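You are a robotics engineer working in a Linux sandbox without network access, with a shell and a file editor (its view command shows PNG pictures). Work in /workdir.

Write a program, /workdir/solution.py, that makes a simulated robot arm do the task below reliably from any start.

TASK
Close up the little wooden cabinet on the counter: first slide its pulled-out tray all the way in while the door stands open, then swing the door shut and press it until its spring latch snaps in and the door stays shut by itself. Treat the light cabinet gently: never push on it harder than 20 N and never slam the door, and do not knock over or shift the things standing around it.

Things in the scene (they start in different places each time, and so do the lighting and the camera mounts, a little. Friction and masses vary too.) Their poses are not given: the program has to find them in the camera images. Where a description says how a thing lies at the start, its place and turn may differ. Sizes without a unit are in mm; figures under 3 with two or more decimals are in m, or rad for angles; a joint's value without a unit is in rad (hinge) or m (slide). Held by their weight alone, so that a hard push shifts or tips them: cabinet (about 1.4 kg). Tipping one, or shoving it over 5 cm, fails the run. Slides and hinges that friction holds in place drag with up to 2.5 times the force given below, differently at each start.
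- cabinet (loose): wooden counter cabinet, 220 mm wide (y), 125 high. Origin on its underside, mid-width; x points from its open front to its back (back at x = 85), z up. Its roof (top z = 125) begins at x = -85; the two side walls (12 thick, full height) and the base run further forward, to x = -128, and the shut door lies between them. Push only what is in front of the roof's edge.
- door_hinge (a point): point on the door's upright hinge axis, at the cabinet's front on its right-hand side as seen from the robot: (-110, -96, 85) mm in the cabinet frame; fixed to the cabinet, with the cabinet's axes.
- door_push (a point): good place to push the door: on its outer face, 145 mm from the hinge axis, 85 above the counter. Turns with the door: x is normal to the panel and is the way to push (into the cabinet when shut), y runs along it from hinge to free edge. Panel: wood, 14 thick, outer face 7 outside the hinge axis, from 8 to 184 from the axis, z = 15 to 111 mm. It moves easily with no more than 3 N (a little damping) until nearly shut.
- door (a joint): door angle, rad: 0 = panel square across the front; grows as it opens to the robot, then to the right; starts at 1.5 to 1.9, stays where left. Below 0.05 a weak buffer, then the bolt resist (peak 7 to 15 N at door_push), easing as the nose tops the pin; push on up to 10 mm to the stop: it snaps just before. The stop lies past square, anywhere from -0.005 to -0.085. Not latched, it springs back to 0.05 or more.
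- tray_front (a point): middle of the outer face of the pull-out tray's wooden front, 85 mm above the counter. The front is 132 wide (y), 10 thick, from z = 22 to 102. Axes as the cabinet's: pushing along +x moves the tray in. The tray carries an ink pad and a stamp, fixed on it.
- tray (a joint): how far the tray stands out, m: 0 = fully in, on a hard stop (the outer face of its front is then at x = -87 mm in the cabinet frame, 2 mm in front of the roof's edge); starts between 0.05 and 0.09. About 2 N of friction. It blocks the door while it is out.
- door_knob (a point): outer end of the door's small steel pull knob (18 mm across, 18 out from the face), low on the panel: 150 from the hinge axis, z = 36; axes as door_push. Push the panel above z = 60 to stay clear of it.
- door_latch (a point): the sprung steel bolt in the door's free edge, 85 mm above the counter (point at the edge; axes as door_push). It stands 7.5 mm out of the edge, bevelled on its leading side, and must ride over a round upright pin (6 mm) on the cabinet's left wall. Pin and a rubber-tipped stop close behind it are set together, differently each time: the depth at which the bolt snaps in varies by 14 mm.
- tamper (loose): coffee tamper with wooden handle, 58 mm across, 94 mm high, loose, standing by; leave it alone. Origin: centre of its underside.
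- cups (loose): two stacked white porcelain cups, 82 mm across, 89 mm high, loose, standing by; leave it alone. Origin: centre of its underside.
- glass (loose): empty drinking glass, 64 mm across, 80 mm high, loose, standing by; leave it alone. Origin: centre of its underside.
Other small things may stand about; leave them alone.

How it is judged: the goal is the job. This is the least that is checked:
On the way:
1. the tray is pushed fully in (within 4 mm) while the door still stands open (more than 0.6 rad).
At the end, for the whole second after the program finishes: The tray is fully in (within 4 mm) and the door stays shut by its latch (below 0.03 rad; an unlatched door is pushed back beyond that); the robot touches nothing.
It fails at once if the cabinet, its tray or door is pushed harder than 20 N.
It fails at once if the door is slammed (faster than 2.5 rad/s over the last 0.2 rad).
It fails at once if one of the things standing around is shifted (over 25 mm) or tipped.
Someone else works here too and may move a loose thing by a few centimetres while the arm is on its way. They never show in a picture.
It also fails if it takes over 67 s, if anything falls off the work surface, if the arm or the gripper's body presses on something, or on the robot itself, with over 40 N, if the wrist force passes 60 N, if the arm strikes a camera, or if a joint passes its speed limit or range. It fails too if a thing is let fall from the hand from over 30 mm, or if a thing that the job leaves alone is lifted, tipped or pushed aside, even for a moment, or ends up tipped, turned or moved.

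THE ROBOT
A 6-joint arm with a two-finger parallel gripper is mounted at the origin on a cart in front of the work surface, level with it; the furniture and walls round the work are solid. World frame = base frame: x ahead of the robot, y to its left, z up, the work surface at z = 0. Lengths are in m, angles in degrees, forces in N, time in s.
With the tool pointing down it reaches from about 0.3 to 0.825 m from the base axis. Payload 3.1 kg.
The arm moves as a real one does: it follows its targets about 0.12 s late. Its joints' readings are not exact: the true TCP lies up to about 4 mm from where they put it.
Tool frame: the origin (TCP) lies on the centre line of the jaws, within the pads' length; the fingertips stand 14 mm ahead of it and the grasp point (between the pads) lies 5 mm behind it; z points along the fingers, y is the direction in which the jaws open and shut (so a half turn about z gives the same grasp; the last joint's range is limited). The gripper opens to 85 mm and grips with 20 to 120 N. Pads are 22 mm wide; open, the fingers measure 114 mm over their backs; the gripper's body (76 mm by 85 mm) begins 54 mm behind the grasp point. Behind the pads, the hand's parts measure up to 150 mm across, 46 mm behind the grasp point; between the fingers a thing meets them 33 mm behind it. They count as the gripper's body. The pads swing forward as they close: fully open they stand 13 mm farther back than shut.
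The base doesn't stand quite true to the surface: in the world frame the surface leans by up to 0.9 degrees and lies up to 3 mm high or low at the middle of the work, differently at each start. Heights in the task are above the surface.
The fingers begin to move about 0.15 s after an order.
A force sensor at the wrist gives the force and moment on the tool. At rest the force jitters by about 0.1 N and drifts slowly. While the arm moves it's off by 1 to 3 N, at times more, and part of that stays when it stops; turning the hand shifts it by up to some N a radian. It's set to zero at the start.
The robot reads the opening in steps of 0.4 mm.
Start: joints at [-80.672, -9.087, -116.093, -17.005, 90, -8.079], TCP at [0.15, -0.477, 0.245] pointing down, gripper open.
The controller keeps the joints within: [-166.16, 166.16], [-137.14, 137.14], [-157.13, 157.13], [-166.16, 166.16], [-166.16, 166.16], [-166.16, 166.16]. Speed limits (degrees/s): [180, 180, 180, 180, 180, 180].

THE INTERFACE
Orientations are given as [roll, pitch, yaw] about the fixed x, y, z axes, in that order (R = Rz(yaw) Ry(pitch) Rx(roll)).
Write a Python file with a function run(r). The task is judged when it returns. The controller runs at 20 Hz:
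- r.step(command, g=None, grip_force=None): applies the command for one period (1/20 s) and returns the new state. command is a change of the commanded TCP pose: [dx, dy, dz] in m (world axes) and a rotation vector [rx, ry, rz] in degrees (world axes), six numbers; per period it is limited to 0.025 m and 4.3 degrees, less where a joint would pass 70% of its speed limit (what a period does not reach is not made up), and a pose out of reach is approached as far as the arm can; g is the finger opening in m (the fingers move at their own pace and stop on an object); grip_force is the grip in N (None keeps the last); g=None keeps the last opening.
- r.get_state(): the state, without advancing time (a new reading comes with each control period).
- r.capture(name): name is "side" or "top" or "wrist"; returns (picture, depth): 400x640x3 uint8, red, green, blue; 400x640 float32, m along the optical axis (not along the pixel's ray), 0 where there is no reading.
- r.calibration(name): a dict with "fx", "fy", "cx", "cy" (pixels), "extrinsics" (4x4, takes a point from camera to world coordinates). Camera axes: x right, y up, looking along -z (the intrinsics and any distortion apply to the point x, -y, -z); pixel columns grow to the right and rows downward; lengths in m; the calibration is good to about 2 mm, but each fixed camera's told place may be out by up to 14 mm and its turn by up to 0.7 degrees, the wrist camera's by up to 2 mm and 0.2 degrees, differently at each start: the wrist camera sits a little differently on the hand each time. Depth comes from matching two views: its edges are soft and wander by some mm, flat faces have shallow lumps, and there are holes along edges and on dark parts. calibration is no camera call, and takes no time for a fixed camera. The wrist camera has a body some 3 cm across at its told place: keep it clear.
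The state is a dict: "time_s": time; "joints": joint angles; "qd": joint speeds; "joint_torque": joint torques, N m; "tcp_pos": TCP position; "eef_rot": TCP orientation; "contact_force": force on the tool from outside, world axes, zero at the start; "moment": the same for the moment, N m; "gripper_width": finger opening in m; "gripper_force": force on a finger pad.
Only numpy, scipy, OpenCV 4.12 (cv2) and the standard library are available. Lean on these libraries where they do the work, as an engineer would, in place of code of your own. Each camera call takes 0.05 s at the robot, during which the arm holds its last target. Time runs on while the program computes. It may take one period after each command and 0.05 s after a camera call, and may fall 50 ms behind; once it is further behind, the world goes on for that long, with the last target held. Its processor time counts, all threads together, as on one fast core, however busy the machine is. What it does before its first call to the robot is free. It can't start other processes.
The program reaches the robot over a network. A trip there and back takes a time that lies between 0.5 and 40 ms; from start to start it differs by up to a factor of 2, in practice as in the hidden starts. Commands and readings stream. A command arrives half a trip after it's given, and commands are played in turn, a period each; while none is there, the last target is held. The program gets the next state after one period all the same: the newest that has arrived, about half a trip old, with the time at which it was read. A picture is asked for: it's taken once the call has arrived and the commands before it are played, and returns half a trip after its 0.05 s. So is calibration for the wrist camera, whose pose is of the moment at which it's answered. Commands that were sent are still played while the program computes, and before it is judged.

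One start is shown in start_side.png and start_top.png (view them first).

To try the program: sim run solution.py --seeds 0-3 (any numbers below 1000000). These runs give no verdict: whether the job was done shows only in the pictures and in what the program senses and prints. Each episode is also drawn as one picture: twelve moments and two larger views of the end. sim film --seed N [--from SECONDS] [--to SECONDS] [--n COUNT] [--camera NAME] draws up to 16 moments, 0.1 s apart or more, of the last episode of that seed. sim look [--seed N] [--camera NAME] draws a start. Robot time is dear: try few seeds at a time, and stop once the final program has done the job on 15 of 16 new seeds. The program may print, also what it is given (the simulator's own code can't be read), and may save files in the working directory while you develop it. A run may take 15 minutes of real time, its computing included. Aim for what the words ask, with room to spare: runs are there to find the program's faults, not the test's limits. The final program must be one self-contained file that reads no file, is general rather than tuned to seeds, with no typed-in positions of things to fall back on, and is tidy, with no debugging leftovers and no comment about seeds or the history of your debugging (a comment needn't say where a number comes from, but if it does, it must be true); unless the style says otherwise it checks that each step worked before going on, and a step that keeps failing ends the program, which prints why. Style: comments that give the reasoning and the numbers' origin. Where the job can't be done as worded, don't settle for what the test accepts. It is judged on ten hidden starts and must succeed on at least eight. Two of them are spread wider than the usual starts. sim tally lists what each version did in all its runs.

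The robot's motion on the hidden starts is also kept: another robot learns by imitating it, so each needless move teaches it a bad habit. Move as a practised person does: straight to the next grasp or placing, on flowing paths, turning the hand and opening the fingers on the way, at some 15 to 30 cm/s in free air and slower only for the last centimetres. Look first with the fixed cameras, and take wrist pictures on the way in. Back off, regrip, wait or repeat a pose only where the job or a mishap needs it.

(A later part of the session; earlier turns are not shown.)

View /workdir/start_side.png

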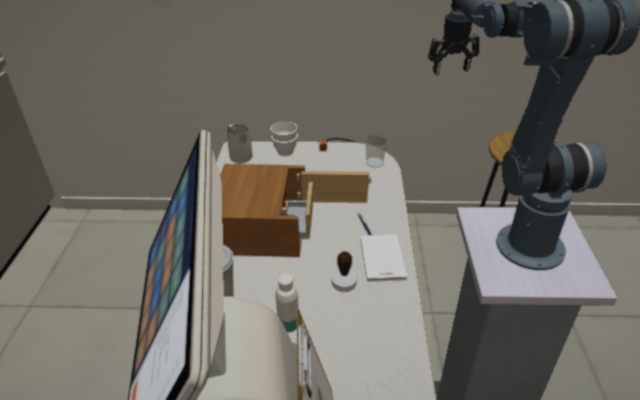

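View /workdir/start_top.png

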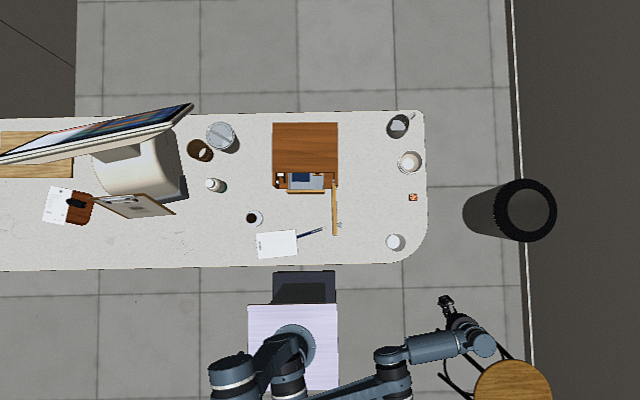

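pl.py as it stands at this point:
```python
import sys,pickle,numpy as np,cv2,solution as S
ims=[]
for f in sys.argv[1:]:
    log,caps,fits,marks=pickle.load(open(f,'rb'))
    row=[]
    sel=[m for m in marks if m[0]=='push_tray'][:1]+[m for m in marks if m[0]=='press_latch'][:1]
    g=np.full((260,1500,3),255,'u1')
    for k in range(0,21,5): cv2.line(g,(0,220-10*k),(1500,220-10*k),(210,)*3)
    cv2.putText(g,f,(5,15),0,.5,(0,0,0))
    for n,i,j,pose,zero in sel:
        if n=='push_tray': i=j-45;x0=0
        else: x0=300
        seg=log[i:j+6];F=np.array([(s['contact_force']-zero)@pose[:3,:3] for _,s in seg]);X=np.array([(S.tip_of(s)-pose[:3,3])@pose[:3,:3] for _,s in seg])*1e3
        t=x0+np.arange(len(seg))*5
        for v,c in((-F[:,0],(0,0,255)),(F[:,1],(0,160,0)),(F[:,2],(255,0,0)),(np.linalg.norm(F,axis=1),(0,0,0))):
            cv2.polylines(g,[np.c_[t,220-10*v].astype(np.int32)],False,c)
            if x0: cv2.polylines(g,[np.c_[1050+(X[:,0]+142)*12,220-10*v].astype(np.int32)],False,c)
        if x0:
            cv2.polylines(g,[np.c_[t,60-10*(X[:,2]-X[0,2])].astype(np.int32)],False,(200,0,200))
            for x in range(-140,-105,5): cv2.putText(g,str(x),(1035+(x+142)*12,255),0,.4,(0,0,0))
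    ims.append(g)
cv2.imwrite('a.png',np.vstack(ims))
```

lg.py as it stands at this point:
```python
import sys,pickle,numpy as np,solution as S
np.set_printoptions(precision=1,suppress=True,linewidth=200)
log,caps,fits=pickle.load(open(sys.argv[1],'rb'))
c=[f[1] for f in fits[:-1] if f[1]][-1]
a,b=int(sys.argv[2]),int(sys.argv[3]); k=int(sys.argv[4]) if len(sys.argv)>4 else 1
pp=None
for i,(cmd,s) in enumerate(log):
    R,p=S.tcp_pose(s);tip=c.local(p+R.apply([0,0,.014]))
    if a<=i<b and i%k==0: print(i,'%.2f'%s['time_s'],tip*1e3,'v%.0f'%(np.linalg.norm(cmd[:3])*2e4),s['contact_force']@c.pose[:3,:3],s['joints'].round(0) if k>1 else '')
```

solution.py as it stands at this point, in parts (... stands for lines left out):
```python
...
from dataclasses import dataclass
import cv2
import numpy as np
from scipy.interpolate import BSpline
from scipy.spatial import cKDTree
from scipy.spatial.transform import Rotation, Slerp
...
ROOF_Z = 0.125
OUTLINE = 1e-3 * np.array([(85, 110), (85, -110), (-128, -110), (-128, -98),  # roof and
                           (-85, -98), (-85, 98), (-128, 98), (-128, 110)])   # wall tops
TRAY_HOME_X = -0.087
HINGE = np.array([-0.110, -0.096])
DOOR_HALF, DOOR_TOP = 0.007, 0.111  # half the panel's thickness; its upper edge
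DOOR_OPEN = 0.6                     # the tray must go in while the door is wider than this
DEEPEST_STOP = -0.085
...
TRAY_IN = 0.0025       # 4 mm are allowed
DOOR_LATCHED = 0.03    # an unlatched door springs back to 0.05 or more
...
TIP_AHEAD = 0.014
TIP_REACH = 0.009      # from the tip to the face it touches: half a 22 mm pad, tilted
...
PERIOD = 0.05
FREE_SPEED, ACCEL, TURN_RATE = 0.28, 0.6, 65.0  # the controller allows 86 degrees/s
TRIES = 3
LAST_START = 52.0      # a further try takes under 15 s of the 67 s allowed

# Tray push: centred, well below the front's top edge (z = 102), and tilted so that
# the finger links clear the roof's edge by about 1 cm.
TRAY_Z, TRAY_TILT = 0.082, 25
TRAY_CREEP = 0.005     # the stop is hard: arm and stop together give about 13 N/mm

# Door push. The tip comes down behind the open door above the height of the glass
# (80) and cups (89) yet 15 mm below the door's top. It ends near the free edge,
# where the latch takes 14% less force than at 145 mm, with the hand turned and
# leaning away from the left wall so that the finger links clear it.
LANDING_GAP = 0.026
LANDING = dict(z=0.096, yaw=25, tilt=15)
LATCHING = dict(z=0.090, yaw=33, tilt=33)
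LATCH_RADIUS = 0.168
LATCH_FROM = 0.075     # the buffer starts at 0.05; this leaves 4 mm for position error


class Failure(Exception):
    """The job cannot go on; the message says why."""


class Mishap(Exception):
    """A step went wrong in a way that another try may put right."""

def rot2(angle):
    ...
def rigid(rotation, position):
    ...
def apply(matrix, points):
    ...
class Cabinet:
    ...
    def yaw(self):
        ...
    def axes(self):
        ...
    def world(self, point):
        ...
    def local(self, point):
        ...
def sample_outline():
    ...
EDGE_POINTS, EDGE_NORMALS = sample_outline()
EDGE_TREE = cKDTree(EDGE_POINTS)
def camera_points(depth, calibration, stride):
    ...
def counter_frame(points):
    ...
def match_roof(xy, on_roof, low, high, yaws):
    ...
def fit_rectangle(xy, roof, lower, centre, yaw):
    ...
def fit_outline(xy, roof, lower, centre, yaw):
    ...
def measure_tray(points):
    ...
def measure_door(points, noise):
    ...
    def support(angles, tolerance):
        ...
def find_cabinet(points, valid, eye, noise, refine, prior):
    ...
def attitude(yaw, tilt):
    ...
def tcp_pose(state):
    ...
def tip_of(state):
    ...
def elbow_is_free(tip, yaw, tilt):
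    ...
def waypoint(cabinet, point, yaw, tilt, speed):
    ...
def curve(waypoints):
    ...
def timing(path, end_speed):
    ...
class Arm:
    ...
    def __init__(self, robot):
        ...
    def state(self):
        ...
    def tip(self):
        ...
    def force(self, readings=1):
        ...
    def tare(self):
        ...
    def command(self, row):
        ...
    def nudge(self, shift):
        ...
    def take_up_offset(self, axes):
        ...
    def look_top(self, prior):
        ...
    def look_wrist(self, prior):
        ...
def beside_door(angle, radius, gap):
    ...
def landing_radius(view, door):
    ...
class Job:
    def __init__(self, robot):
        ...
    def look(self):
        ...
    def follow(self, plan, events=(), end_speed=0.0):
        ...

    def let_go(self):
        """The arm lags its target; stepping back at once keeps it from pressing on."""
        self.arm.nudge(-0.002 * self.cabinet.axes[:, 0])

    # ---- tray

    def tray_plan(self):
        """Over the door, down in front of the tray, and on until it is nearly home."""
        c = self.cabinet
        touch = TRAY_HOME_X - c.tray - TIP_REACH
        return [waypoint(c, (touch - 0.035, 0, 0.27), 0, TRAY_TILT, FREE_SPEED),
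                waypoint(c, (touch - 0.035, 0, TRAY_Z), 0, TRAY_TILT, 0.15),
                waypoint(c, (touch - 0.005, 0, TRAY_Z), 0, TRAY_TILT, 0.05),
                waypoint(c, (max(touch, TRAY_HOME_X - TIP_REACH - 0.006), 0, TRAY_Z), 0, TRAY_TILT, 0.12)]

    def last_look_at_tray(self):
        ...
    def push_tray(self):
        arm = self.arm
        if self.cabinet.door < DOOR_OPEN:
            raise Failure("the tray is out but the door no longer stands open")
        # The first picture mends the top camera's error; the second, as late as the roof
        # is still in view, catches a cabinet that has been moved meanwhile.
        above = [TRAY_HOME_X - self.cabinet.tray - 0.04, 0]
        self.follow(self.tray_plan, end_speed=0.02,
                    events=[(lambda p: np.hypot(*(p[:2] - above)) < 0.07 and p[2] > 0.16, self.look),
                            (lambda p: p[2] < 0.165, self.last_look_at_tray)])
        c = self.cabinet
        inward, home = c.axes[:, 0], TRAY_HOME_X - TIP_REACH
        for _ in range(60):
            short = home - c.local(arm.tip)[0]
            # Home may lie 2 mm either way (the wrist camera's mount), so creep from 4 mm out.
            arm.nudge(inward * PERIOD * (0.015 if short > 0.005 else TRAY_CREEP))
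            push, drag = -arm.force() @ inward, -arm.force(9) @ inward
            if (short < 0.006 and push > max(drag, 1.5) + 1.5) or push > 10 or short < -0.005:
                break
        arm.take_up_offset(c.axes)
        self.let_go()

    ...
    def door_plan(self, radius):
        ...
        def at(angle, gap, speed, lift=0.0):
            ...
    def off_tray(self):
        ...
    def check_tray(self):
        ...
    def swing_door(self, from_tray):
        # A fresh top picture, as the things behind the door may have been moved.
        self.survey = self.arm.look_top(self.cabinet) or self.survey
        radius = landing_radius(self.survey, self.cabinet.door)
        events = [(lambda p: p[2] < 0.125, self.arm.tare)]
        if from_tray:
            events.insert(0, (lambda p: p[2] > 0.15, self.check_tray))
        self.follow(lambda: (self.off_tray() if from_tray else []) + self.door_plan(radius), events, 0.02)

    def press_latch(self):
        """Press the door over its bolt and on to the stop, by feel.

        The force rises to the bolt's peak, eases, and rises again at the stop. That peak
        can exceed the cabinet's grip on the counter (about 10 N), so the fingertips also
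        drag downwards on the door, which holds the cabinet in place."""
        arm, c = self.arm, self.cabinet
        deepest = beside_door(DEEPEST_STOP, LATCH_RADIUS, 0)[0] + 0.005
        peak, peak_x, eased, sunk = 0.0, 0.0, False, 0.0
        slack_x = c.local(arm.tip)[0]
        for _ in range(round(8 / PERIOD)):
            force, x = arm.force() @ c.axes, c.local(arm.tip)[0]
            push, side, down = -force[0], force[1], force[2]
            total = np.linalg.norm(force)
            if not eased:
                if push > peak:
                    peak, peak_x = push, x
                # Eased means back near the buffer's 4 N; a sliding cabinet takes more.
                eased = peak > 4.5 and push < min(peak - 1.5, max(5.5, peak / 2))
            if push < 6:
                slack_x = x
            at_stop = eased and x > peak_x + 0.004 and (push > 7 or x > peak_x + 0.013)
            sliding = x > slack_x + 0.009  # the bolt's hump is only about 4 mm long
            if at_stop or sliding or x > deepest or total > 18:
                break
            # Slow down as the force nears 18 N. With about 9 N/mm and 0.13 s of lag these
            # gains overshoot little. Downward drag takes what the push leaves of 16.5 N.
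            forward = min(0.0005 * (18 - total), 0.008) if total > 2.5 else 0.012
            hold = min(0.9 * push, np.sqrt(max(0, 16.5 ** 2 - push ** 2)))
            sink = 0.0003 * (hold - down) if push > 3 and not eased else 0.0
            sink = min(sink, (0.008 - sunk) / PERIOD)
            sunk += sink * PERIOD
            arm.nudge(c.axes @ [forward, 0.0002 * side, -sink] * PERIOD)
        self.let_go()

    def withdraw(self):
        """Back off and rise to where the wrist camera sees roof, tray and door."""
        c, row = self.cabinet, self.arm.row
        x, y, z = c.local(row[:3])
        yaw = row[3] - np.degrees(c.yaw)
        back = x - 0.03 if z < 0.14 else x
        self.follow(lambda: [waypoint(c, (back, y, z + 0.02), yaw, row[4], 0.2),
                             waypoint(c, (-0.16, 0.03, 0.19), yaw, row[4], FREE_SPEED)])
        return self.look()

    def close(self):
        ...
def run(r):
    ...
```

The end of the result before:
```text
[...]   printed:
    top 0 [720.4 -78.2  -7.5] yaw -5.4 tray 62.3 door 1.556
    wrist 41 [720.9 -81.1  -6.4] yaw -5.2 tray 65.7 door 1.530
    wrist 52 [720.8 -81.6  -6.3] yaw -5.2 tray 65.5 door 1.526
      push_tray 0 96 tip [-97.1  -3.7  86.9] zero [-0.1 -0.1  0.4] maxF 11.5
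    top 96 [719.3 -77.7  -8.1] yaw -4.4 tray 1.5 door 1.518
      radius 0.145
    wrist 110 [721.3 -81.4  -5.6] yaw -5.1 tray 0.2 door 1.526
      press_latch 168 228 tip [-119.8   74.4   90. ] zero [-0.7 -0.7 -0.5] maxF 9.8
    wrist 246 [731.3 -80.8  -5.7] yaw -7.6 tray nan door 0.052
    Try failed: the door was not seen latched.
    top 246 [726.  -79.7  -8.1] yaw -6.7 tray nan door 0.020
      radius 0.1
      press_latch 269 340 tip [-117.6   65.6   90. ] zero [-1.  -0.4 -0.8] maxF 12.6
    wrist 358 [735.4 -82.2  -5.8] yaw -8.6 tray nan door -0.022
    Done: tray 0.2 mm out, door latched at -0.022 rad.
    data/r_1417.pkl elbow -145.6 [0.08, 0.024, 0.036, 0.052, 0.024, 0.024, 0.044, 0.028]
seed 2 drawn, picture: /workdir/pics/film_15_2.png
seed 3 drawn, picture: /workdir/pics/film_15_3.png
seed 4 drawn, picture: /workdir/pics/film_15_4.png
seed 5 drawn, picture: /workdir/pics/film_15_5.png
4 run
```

```bash
cd /workdir; python3 pl.py data/r_1415.pkl data/r_1414.pkl data/r_1418.pkl data/r_1417.pkl
cat > lg.py <<'E'
import sys,pickle,numpy as np,solution as S
np.set_printoptions(precision=1,suppress=True,linewidth=200)
log,caps,fits,marks=pickle.load(open(sys.argv[1],'rb'))
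a,b=int(sys.argv[2]),int(sys.argv[3]); k=int(sys.argv[4]) if len(sys.argv)>4 else 1
m=[m for m in marks if m[2]>=min(b,marks[-1][2])][0]; pose=m[3]
for i,(cmd,s) in enumerate(log):
    if a<=i<b and i%k==0: print(i,'%.2f'%s['time_s'],(S.tip_of(s)-pose[:3,3])@pose[:3,:3]*1e3,cmd[:3]@pose[:3,:3]*2e4,(s['contact_force']-m[4])@pose[:3,:3],s['joints'].round(0) if k>1 else '')
E
python3 lg.py data/r_1417.pkl 168 228;python3 lg.py data/r_1417.pkl 269 340
```

View /workdir/a.png

```text
168 8.79 [-146.2   66.7   88.5] [12.  -0.2  0. ] [ 0.8 -0.8  0.3] 
169 8.84 [-143.1   67.8   88.8] [12.  -0.2 -0. ] [ 0.  -0.2 -0.2] 
170 8.89 [-141.    68.5   89.2] [12. -0. -0.] [-0.2 -0.3  0. ] 
171 8.94 [-139.5   68.9   89.5] [12.  -0.1  0. ] [-0.3  0.1  0.1] 
172 8.99 [-138.3   69.1   89.9] [12.  0.  0.] [-0.8 -0.5 -0.3] 
173 9.04 [-137.3   69.2   90.4] [12.  -0.1 -0. ] [-0.7  0.1 -0.4] 
174 9.09 [-136.6   69.3   90.6] [12.  0. -0.] [-2.6 -0.6 -1. ] 
175 9.14 [-135.9   69.3   90.6] [ 7.6 -0.1 -0. ] [-2.5 -0.2 -1.4] 
176 9.19 [-135.3   69.4   90.7] [ 7.6 -0.  -0. ] [-2.5 -0.3 -2.2] 
177 9.24 [-134.7   69.5   90.9] [ 7.3 -0.1  0. ] [-2.6 -0.6 -1.8] 
178 9.29 [-134.1   69.5   90.8] [ 7.4 -0.1  0. ] [-2.5 -0.5 -1.9] 
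179 9.34 [-133.7   69.5   90.8] [ 7.4 -0.1 -0. ] [-2.2  0.2 -1.8] 
180 9.39 [-133.2   69.6   90.8] [ 7.6  0.  -0. ] [-2.5 -0.4 -2. ] 
181 9.44 [-132.9   69.6   90.7] [ 7.4 -0.1  0. ] [-3.8 -0.3 -1.6] 
182 9.49 [-132.5   69.7   90.7] [ 6.9 -0.1 -1.5] [-5.1 -0.6 -1. ] 
183 9.54 [-132.2   69.7   90.6] [ 6.4 -0.1 -1.7] [-5.6 -0.6 -1. ] 
184 9.59 [-131.8   69.9   90.6] [ 6.1 -0.1 -1.8] [-5.4 -0.9 -0.6] 
185 9.64 [-131.5   70.1   90.6] [ 6.3 -0.2 -1.6] [-5.1 -0.8 -0.7] 
186 9.69 [-131.2   70.1   90.6] [ 6.4 -0.2 -1.6] [-5.3 -0.5 -0.3] 
187 9.74 [-130.8   70.3   90.6] [ 6.3 -0.1 -1.5] [-5.1 -0.7 -0.4] 
188 9.79 [-130.5   70.5   90.5] [ 6.4 -0.1 -1.5] [-5.3 -0.9 -0.2] 
189 9.84 [-130.2   70.6   90.5] [ 6.3 -0.2 -1.5] [-5.8 -0.6  0.1] 
190 9.89 [-129.9   70.8   90.5] [ 6.1 -0.1 -1.6] [-5.9 -0.4  0.3] 
191 9.94 [-129.5   70.9   90.5] [ 6.  -0.1 -1.5] [-6.  -0.6  0.1] 
192 9.99 [-129.2   71.    90.5] [ 6.  -0.1 -1.6] [-5.8 -0.7  0.4] 
193 10.04 [-128.9   71.2   90.4] [ 6.1 -0.1 -1.4] [-6.1 -0.7  0.9] 
194 10.09 [-128.5   71.3   90.4] [ 5.9 -0.1 -1.4] [-6.1 -0.6  0.9] 
195 10.14 [-128.2   71.4   90.4] [ 5.9 -0.1 -1.4] [-6.  -0.5  1. ] 
196 10.19 [-127.9   71.6   90.4] [ 5.9 -0.1 -1.3] [-6.2 -0.6  1. ] 
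197 10.24 [-127.6   71.7   90.4] [ 5.9 -0.1 -1.4] [-6.4 -0.9  1. ] 
198 10.29 [-127.3   71.8   90.4] [ 5.7 -0.2 -1.4] [-6.7 -0.9  1. ] 
199 10.34 [-127.    72.    90.4] [ 5.6 -0.2 -1.5] [-6.5 -0.7  1.7] 
200 10.39 [-126.7   72.1   90.3] [ 5.6 -0.1 -1.2] [-6.6 -0.8  1.7] 
201 10.44 [-126.4   72.2   90.3] [ 5.6 -0.2 -1.3] [-7.  -0.4  1.9] 
202 10.49 [-126.1   72.4   90.3] [ 5.4 -0.1 -1.3] [-6.8 -0.5  1.9] 
203 10.54 [-125.8   72.5   90.3] [ 5.4 -0.1 -1.3] [-6.8 -0.6  2.1] 
204 10.59 [-125.5   72.6   90.3] [ 5.4 -0.1 -1.2] [-7.  -0.7  2.3] 
205 10.64 [-125.3   72.7   90.2] [ 5.3 -0.1 -1.2] [-7.  -0.4  2.2] 
206 10.69 [-125.    72.8   90.2] [ 5.3 -0.1 -1.2] [-7.3 -0.7  2.4] 
207 10.74 [-124.7   72.9   90.2] [ 5.1 -0.1 -1.3] [-7.1 -0.5  2.6] 
208 10.79 [-124.4   73.1   90.2] [ 5.2 -0.1 -1.1] [-7.  -0.7  2.7] 
209 10.84 [-124.2   73.2   90.2] [ 5.2 -0.1 -1.1] [-7.3 -0.7  2.9] 
210 10.89 [-123.9   73.3   90.2] [ 5.1 -0.1 -1.1] [-7.6 -0.9  3.1] 
211 10.94 [-123.6   73.4   90.2] [ 4.9 -0.2 -1.1] [-7.5 -0.7  3.2] 
212 10.99 [-123.4   73.5   90.1] [ 4.9 -0.1 -1. ] [-7.7 -0.4  3.6] 
213 11.04 [-123.1   73.5   90.1] [ 4.7 -0.1 -1. ] [-7.8 -0.1  4. ] 
214 11.09 [-122.9   73.6   90.1] [ 4.6 -0.  -0.9] [-7.7  0.   3.8] 
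215 11.14 [-122.6   73.6   90.1] [ 4.7  0.  -0.9] [-7.7  0.3  3.8] 
216 11.19 [-122.4   73.7   90.1] [ 4.7  0.1 -0.9] [-8.   0.2  3.9] 
217 11.24 [-122.1   73.8   90.1] [ 4.6  0.  -1. ] [-7.9  0.3  3.9] 
218 11.29 [-121.9   73.8   90.1] [ 4.6  0.1 -1. ] [-8.3  0.5  4. ] 
219 11.34 [-121.6   73.8   90.1] [ 4.4  0.1 -1. ] [-8.1  0.2  4.2] 
220 11.39 [-121.4   73.9   90.1] [ 4.4  0.  -0.9] [-8.2  0.4  4.2] 
221 11.44 [-121.2   74.    90.1] [ 4.4  0.1 -1. ] [-8.3  0.3  4.3] 
222 11.49 [-120.9   74.1   90.1] [ 4.3  0.1 -0.9] [-8.4  0.4  4.4] 
223 11.54 [-120.7   74.1   90.1] [ 4.3  0.1 -0.9] [-8.3 -0.   4.5] 
224 11.59 [-120.5   74.2   90. ] [ 4.3 -0.  -0.9] [-8.1  0.4  4.6] 
225 11.64 [-120.2   74.3   90. ] [ 4.3  0.1 -0.8] [-8.3  0.3  4.8] 
226 11.69 [-120.    74.3   90.1] [ 4.2  0.1 -0.8] [-8.5  0.   4.9] 
227 11.74 [-119.8   74.4   90. ] [-40.   0.   0.] [-8.3  0.   4.3] 
269 13.97 [-141.8   64.    93. ] [12.  0. -0.] [1.1 0.  0.5] 
270 14.03 [-139.6   64.3   92.6] [12.  0.  0.] [ 0.9 -0.   0.2] 
271 14.07 [-138.3   64.5   92.2] [12. -0.  0.] [-0.6 -0.4  0.7] 
272 14.12 [-137.4   64.6   92. ] [12.  -0.1 -0. ] [-2.8 -0.7  2.9] 
273 14.18 [-136.6   64.7   92. ] [ 7.  -0.1  0. ] [-2.5 -0.6  3.1] 
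274 14.22 [-136.    64.8   91.9] [ 7.  -0.1 -0. ] [-2.1 -0.6  3.1] 
275 14.28 [-135.5   64.8   91.7] [ 7.1 -0.1 -0. ] [-1.9 -0.8  2.8] 
276 14.32 [-135.2   64.9   91.5] [ 7.2 -0.2 -0. ] [-2.  -0.8  3. ] 
277 14.38 [-134.8   64.9   91.4] [ 7.1 -0.2 -0. ] [-2.1 -1.   2.8] 
278 14.43 [-134.4   64.9   91.3] [ 7.2 -0.2  0. ] [-1.9 -0.8  3.1] 
279 14.47 [-134.1   65.    91.2] [ 7.1 -0.2 -0. ] [-3.2 -1.   3.5] 
280 14.53 [-133.8   65.    91.2] [ 6.6 -0.2  0.2] [-4.7 -1.   4.5] 
281 14.57 [-133.5   65.    91.1] [ 5.7 -0.2  0.1] [-6.  -1.4  5.4] 
282 14.62 [-133.3   65.    91.1] [ 4.9 -0.3 -0. ] [-7.5 -1.4  5.9] 
283 14.68 [-133.    65.    91.1] [ 4.2 -0.3 -0.3] [-8.1 -1.5  6.2] 
284 14.72 [-132.8   65.    91.1] [ 3.8 -0.3 -0.3] [-8.2 -1.3  6.4] 
285 14.78 [-132.6   65.    91.1] [ 3.8 -0.3 -0.3] [-8.5 -1.5  6.4] 
286 14.82 [-132.4   65.    91.1] [ 3.6 -0.3 -0.4] [-8.8 -1.6  6.6] 
287 14.88 [-132.2   65.    91.1] [ 3.5 -0.3 -0.4] [-8.9 -1.4  6.6] 
288 14.93 [-132.    65.    91.1] [ 3.4 -0.3 -0.4] [-8.9 -1.6  6.8] 
289 14.97 [-131.8   65.1   91.1] [ 3.3 -0.3 -0.4] [-9.1 -1.3  7.1] 
290 15.03 [-131.7   65.    91.1] [ 3.2 -0.3 -0.3] [-9.4 -1.2  7.1] 
291 15.07 [-131.5   65.1   91.1] [ 3.1 -0.2 -0.4] [-9.6 -1.1  7.2] 
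292 15.12 [-131.4   65.1   91.1] [ 3.  -0.2 -0.4] [-9.8 -1.3  7.2] 
293 15.18 [-131.2   65.1   91.1] [ 2.9 -0.3 -0.5] [-9.9 -1.3  7.3] 
294 15.22 [-131.    65.1   91.1] [ 2.8 -0.3 -0.5] [-10.2  -1.3   7.4] 
295 15.28 [-130.9   65.1   91. ] [ 2.7 -0.3 -0.5] [-10.1  -1.4   7.3] 
296 15.32 [-130.7   65.1   91.1] [ 2.8 -0.3 -0.5] [-9.6 -1.2  7.1] 
297 15.38 [-130.6   65.1   91. ] [ 3.  -0.2 -0.5] [-9.  -1.   6.9] 
298 15.43 [-130.4   65.1   91.1] [ 3.3 -0.2 -0.4] [-8.2 -0.8  6.7] 
299 15.47 [-130.2   65.1   91.1] [ 3.7 -0.2 -0.2] [-7.7 -0.7  6.4] 
300 15.53 [-130.    65.1   91.1] [ 4.  -0.1 -0.2] [-7.8 -0.6  6.2] 
301 15.57 [-129.8   65.1   91.1] [ 4.  -0.1 -0.3] [-6.9 -0.6  5.9] 
302 15.62 [-129.5   65.1   91.1] [ 4.4 -0.1 -0.1] [-6.  -0.6  5.5] 
303 15.68 [-129.3   65.1   91.1] [ 4.9 -0.1  0. ] [-5.2 -0.7  5.3] 
304 15.72 [-129.    65.1   91.1] [ 5.3 -0.1 -0. ] [-3.3 -0.4  3.9] 
305 15.78 [-128.8   65.    90.8] [ 6.5 -0.1  0. ] [-2.1 -0.1  2.7] 
306 15.82 [-128.6   65.    90.7] [ 7.3 -0.  -0. ] [-2.8 -0.2  3.4] 
307 15.88 [-128.3   65.    90.6] [ 6.8 -0.  -0. ] [-1.5  0.   2.4] 
308 15.93 [-128.    64.7   90.3] [7.6 0.  0. ] [-0.6  0.   1. ] 
309 15.97 [-127.8   64.6   90.1] [12.  0. -0.] [-0.5 -0.1  1.1] 
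310 16.02 [-127.3   64.5   90.1] [12. -0.  0.] [ 0.4 -0.3  0.5] 
311 16.07 [-126.8   64.5   90.1] [12.  -0.1  0. ] [ 0.4 -0.3  0.6] 
312 16.12 [-126.3   64.4   90.1] [12.  -0.1  0. ] [-0.5 -0.3  0.9] 
313 16.18 [-125.9   64.4   90. ] [12.  -0.1  0. ] [-2.6 -0.4  1.1] 
314 16.23 [-125.3   64.4   90. ] [ 7.6 -0.1 -0. ] [-3.1 -0.1  1.2] 
315 16.27 [-124.8   64.5   90.1] [ 7.3 -0.   0. ] [-2.7 -0.6  1. ] 
316 16.32 [-124.3   64.5   90.1] [ 7.5 -0.1  0. ] [-3.1 -0.7  1. ] 
317 16.38 [-123.9   64.6   90.1] [ 7.4 -0.1  0. ] [-3.  -0.7  0.8] 
318 16.43 [-123.4   64.5   90.1] [ 7.4 -0.1  0. ] [-3.  -0.9  0.7] 
319 16.48 [-123.1   64.6   90. ] [ 7.4 -0.2 -0. ] [-4.6 -1.1  1.1] 
320 16.52 [-122.9   64.6   90. ] [ 6.6 -0.2 -0. ] [-6.6 -1.4  1.8] 
321 16.57 [-122.6   64.6   90. ] [ 5.5 -0.3 -0. ] [-6.1 -0.8  1.2] 
322 16.62 [-122.2   64.7   90. ] [ 5.9 -0.2 -0. ] [-6.3 -0.6  1.7] 
323 16.68 [-121.9   64.8   90. ] [ 5.7 -0.1  0. ] [-6.5 -0.5  1.8] 
324 16.73 [-121.7   64.9   90. ] [ 5.6 -0.1  0. ] [-6.4 -0.2  1.9] 
325 16.77 [-121.4   64.9   90. ] [ 5.6 -0.   0. ] [-6.9 -0.1  2. ] 
326 16.82 [-121.1   65.    90. ] [ 5.4 -0.  -0. ] [-6.8 -0.2  2. ] 
327 16.88 [-120.8   65.1   90. ] [ 5.5 -0.   0. ] [-6.8  0.   2. ] 
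328 16.93 [-120.5   65.1   90. ] [ 5.5  0.  -0. ] [-6.6  0.2  2.1] 
329 16.98 [-120.3   65.2   90. ] [ 5.5  0.  -0. ] [-6.5  0.3  2.3] 
330 17.02 [-120.    65.2   90. ] [5.5 0.1 0. ] [-6.9  0.5  2.5] 
331 17.07 [-119.8   65.2   90. ] [ 5.3  0.1 -0. ] [-6.5  0.4  2. ] 
332 17.12 [-119.5   65.3   90. ] [ 5.6  0.1 -0. ] [-6.5  0.2  2.2] 
333 17.18 [-119.2   65.3   90. ] [ 5.6  0.  -0. ] [-6.4  0.5  2. ] 
334 17.23 [-119.    65.4   90. ] [5.6 0.1 0. ] [-6.6  0.6  2. ] 
335 17.27 [-118.7   65.4   90. ] [ 5.6  0.1 -0. ] [-6.5  0.6  2.2] 
336 17.32 [-118.4   65.4   90. ] [5.5 0.1 0. ] [-6.9  0.6  2.3] 
337 17.38 [-118.1   65.5   90. ] [5.4 0.1 0. ] [-6.7  0.7  2.2] 
338 17.43 [-117.9   65.5   90. ] [ 5.5  0.1 -0. ] [-6.7  0.7  1.9] 
339 17.48 [-117.6   65.6   90. ] [-40.  -0.  -0.] [-6.6  0.7  1.6]
```

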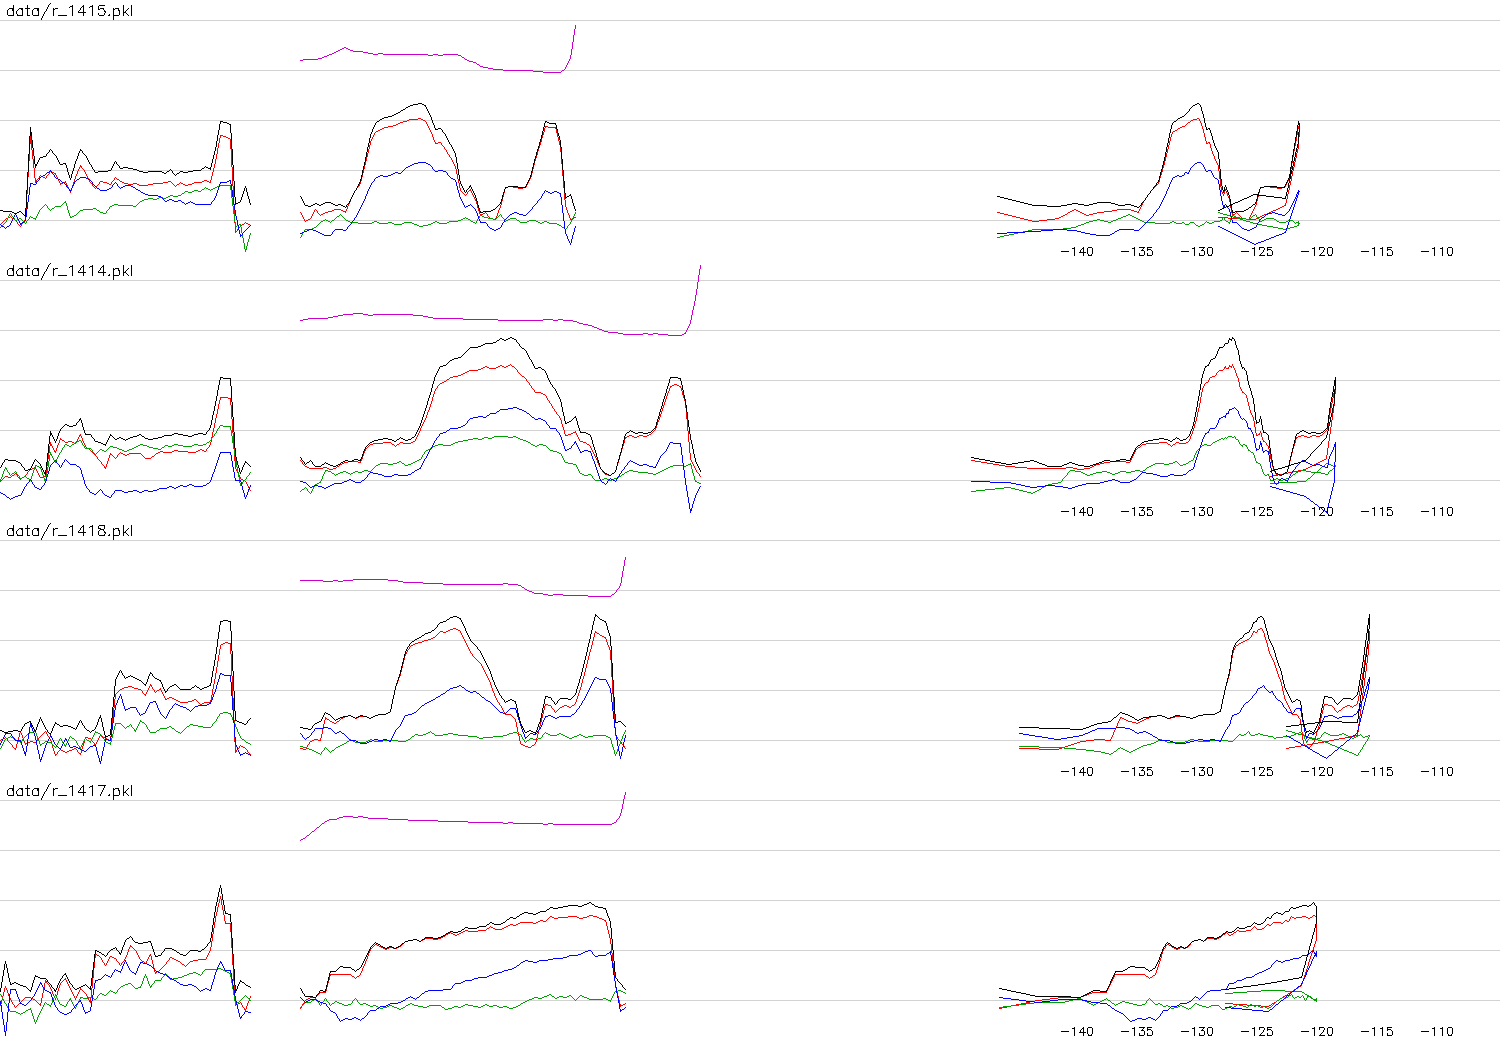

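```bash
cd /workdir; python3 - <<'E'
s=open('solution.py').read()
def rep(a,b):
    global s
    assert s.count(a)==1,a
    s=s.replace(a,b)
a=s.index("        The force rises to the bolt's peak");b=s.index("    def withdraw")
s=s[:a]+'''        As measured, the force goes: buffer (3 to 5 N), the bolt's hump (about 4 mm long),
        a dip to nearly nothing, and the stop 8 to 9 mm past the hump's peak. The hump can
        exceed the cabinet's grip on the counter (5 to 10 N), so the fingertips also drag
        downwards on the door, which loads the cabinet and holds it in place."""
        arm, c = self.arm, self.cabinet
        deepest = beside_door(DEEPEST_STOP, LATCH_RADIUS, 0)[0] + 0.005
        slack_x = peak_x = c.local(arm.tip)[0]
        peak, eased, sunk = 0.0, False, 0.0
        for _ in range(round(8 / PERIOD)):
            force, x = arm.force() @ c.axes, c.local(arm.tip)[0]
            push, side, down = -force[0], force[1], force[2]
            total = np.linalg.norm(force)
            if not eased:
                if push > peak:
                    peak, peak_x = push, x
                eased = peak > 4.5 and push < min(peak - 2, max(4, 0.45 * peak))
            if push < 5:
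                slack_x = x
            at_stop = eased and (x > peak_x + 0.0115 or (x > peak_x + 0.006 and push > 6))
            sliding = not eased and x > slack_x + 0.011
            if at_stop or sliding or x > deepest or total > FORCE_CAP:
                break
            # Slow down towards the cap. The gains suit the measured stiffness (about 9 N/mm
            # forward, 2 to 5 N/mm downward) and the arm's lag.
            forward = 0.012 if total < 2.5 else min(0.0005 * (FORCE_CAP - total), 0.008)
            if eased:
                sink = 0.0
            elif push < 3.5:
                sink = 0.003  # takes up the joints' play before the drag is needed
            else:
                # Drag as hard as the push, within what the cap leaves, and wait for it to build.
                lack = min(push, np.sqrt(max(0, (FORCE_CAP - 1.5) ** 2 - push ** 2))) - down
                sink = np.clip(0.0009 * lack, -0.005, 0.005)
                forward *= np.clip(1.25 - lack / 4, 0.35, 1)
            sink = min(sink, (MAX_SINK - sunk) / PERIOD)
            sunk += sink * PERIOD
            arm.nudge(c.axes @ [forward, 0.0003 * side, -sink] * PERIOD)
        self.let_go()

'''+s[b:]
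rep("LATCHING = dict(z=0.090","LATCHING = dict(z=0.093")
rep("for position error\n","for position error\nFORCE_CAP = 18.0       # on the whole force, friction included; 20 N are allowed\nMAX_SINK = 0.012       # any lower and the finger links come close to the wall's corner\n")
rep('''    def tray_plan(self):
        """Over the door, down in front of the tray, and on until it is nearly home."""''','''    def tray_plan(self, height):
        """Over the door, down in front of the tray, and on until it is nearly home. The tip
        sinks a little as it pushes, so that its friction holds the cabinet down."""''')
rep("(touch - 0.035, 0, 0.27)","(touch - 0.035, 0, height)")
rep("(touch - 0.035, 0, TRAY_Z)","(touch - 0.035, 0, TRAY_Z + 0.004)")
rep("(touch - 0.005, 0, TRAY_Z)","(touch - 0.005, 0, TRAY_Z + 0.003)")
rep("TRAY_Z, TRAY_TILT = 0.082","TRAY_Z, TRAY_TILT = 0.080")
rep("        self.follow(self.tray_plan, end_speed=0.02,","        height = arm.row[2] + 0.03\n        self.follow(lambda: self.tray_plan(height), end_speed=0.02,")
rep(" < 0.07 and p[2] > 0.16, self.look"," < 0.07, self.look")
rep('''        # A fresh top picture, as the things behind the door may have been moved.
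        self.survey = self.arm.look_top(self.cabinet) or self.survey
        radius = landing_radius(self.survey, self.cabinet.door)
''','''        radius = LATCH_RADIUS
        if self.cabinet.door > DOOR_OPEN:
            # A fresh top picture, as the things behind the door may have been moved.
            self.survey = self.arm.look_top(self.cabinet) or self.survey
            radius = landing_radius(self.survey, self.cabinet.door)
''')
open('solution.py','w').write(s)
E
sim run dev.py --seeds 5-10 | tee out.txt; python3 pl.py $(grep -o 'data/r_[0-9]*.pkl' out.txt)
```

View /workdir/a.png

```text
seed 5: ran (14.02 s)
  peaks (forces smoothed over 0.04 s; joint_speed as a share of its limit): {'wrist_N': 13.68, 'joint_speed': 0.43}
  printed:
    top 0 [720.4 -78.2  -7.5] yaw -5.4 tray 62.3 door 1.556
    wrist 41 [720.6 -81.5  -6.4] yaw -5.2 tray 65.5 door 1.524
    wrist 51 [721.1 -82.1  -5.6] yaw -5.2 tray 65.3 door 1.522
      push_tray 0 93 tip [-97.4  -3.7  85.2] zero [-0.2 -0.5  0.6] maxF 11.6
    top 93 [716.8 -77.7  -7.8] yaw -4.5 tray 1.7 door 1.542
      radius 0.145
    wrist 107 [721.1 -81.5  -5.7] yaw -5.2 tray 0.3 door 1.524
      press_latch 165 228 tip [-121.3   70.    88.7] zero [-0.4 -0.2 -0.6] maxF 13.9
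    wrist 246 [722.5 -79.7  -5.7] yaw -5.2 tray nan door -0.022
    Done: tray 0.3 mm out, door latched at -0.022 rad.
    data/r_1541.pkl elbow -145.7 [0.121, 0.023, 0.028, 0.06, 0.032, 0.024]
seed 6: ran (15.75 s)
  peaks (forces smoothed over 0.04 s; joint_speed as a share of its limit): {'wrist_N': 15.77, 'joint_speed': 0.36}
  printed:
    top 0 [ 673.6 -118.3    3.7] yaw 10.6 tray 71.4 door 1.870
    wrist 34 [ 672.5 -116.    -3.6] yaw 9.7 tray 75.4 door 1.894
    wrist 44 [ 672.8 -116.3   -2.1] yaw 9.7 tray 75.2 door 1.896
      push_tray 0 97 tip [-94.4  -3.7  85.3] zero [-0.2  0.  -0.1] maxF 13.8
    top 97 [ 673.7 -117.5    3.3] yaw 8.2 tray 1.7 door 1.964
      radius 0.145
    wrist 111 [ 673.3 -116.    -3.1] yaw 9.7 tray 0.2 door 1.896
      press_latch 178 263 tip [-115.1   70.9   86.7] zero [-0.3 -1.3  0.4] maxF 15.7
    wrist 281 [ 674.7 -115.7   -3.5] yaw 9.6 tray nan door -0.042
    Done: tray 0.2 mm out, door latched at -0.042 rad.
    data/r_1543.pkl elbow -144.4 [0.068, 0.032, 0.024, 0.064, 0.032, 0.028]
seed 7: ran (13.81 s)
  peaks (forces smoothed over 0.04 s; joint_speed as a share of its limit): {'wrist_N': 14.07, 'joint_speed': 0.43}
  printed:
    top 0 [ 690.  -109.3    1.2] yaw -2.0 tray 78.5 door 1.588
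    wrist 36 [ 684.5 -112.8   -4.6] yaw -3.5 tray 85.3 door 1.624
    wrist 46 [ 686.4 -111.6   -3.6] yaw -3.3 tray 85.1 door 1.622
      push_tray 0 101 tip [-95.3  -4.6  85.3] zero [-0.6  0.4 -0.4] maxF 13.3
    top 101 [ 686.7 -109.2    0.9] yaw -4.5 tray -3.3 door 1.686
      radius 0.145
    wrist 115 [ 686.8 -110.8   -2.9] yaw -3.2 tray 0.2 door 1.624
      press_latch 176 224 tip [-124.2   70.5   90.5] zero [-1.4 -1.3  0.3] maxF 13.3
    wrist 242 [ 688.  -111.6   -2.9] yaw -3.4 tray nan door 0.010
    Done: tray 0.2 mm out, door latched at 0.010 rad.
    data/r_1545.pkl elbow -149.6 [0.088, 0.023, 0.031, 0.044, 0.024, 0.032]
seed 8: ran (15.02 s)
  peaks (forces smoothed over 0.04 s; joint_speed as a share of its limit): {'wrist_N': 15.43, 'joint_speed': 0.4}
  printed:
    top 0 [695.2 -53.2   1.7] yaw 0.5 tray 62.1 door 1.842
    wrist 41 [691.9 -47.5  -4.4] yaw -0.2 tray 65.4 door 1.862
    wrist 50 [692.5 -50.3  -4. ] yaw -0.3 tray 65.4 door 1.842
      push_tray 0 103 tip [-94.2  -3.6  85.3] zero [ 1.6  0.4 -0.1] maxF 12.3
    top 103 [697.2 -52.3   1.4] yaw -0.6 tray 8.9 door 1.886
      radius 0.145
    wrist 117 [692.8 -49.1  -4.4] yaw -0.2 tray 0.0 door 1.842
      press_latch 183 248 tip [-118.1   69.1   88.8] zero [0.5 0.2 1.2] maxF 14.6
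    wrist 266 [693.9 -49.1  -4.1] yaw -0.4 tray nan door -0.024
    Done: tray 0.0 mm out, door latched at -0.024 rad.
    data/r_1546.pkl elbow -150.0 [0.078, 0.023, 0.044, 0.063, 0.032, 0.024]
seed 9: ran (16.47 s)
  peaks (forces smoothed over 0.04 s; joint_speed as a share of its limit): {'wrist_N': 16.06, 'joint_speed': 0.38}
  printed:
    top 0 [ 7.133e+02 -6.950e+01  5.000e-01] yaw 5.1 tray 81.8 door 1.890
    wrist 39 [699.1 -78.4  -5.5] yaw 7.7 tray 86.1 door 1.784
    wrist 49 [699.8 -77.4  -6.6] yaw 7.8 tray 86.4 door 1.782
      push_tray 0 102 tip [-94.6  -3.7  85.2] zero [0.4 0.1 1. ] maxF 9.2
    top 102 [ 7.123e+02 -7.010e+01  2.000e-01] yaw 5.5 tray -3.2 door 1.872
      radius 0.145
    wrist 116 [700.4 -77.2  -5.9] yaw 7.8 tray 0.2 door 1.784
      press_latch 181 276 tip [-113.4   69.3   87.4] zero [-0.4  0.5 -0.3] maxF 16.4
    wrist 294 [701.9 -76.4  -5.9] yaw 7.5 tray nan door -0.054
    Done: tray 0.2 mm out, door latched at -0.054 rad.
    data/r_1575.pkl elbow -144.7 [0.076, 0.032, 0.032, 0.052, 0.028, 0.032]
seed 10: ran (14.77 s)
  peaks (forces smoothed over 0.04 s; joint_speed as a share of its limit): {'wrist_N': 14.98, 'joint_speed': 0.41}
  printed:
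    top 0 [ 6.926e+02 -1.598e+02 -3.000e-01] yaw -8.7 tray 51.8 door 1.692
    wrist 37 [ 693.2 -166.7   -6.6] yaw -9.2 tray 55.7 door 1.708
    wrist 47 [ 693.3 -168.3   -6.4] yaw -9.5 tray 55.6 door 1.708
      push_tray 0 89 tip [-95.   -2.3  87.9] zero [ 0.9 -0.1  0. ] maxF 13.2
    top 89 [ 690.2 -160.6   -0.7] yaw -10.9 tray -1.0 door 1.742
      radius 0.145
    wrist 103 [ 693.2 -167.7   -6.4] yaw -9.3 tray -0.0 door 1.706
      press_latch 166 243 tip [-114.7   69.8   88.9] zero [-1.1 -1.8 -1.3] maxF 15.1
    wrist 261 [ 693.9 -168.4   -6.6] yaw -9.6 tray nan door -0.042
    Done: tray -0.0 mm out, door latched at -0.042 rad.
    data/r_1578.pkl elbow -146.8 [0.056, 0.028, 0.032, 0.056, 0.027, 0.031]
seed 5 drawn, picture: /workdir/pics/film_21_5.png
seed 6 drawn, picture: /workdir/pics/film_21_6.png
seed 7 drawn, picture: /workdir/pics/film_21_7.png
seed 8 drawn, picture: /workdir/pics/film_21_8.png
seed 9 drawn, picture: /workdir/pics/film_21_9.png
seed 10 drawn, picture: /workdir/pics/film_21_10.png
6 run
```

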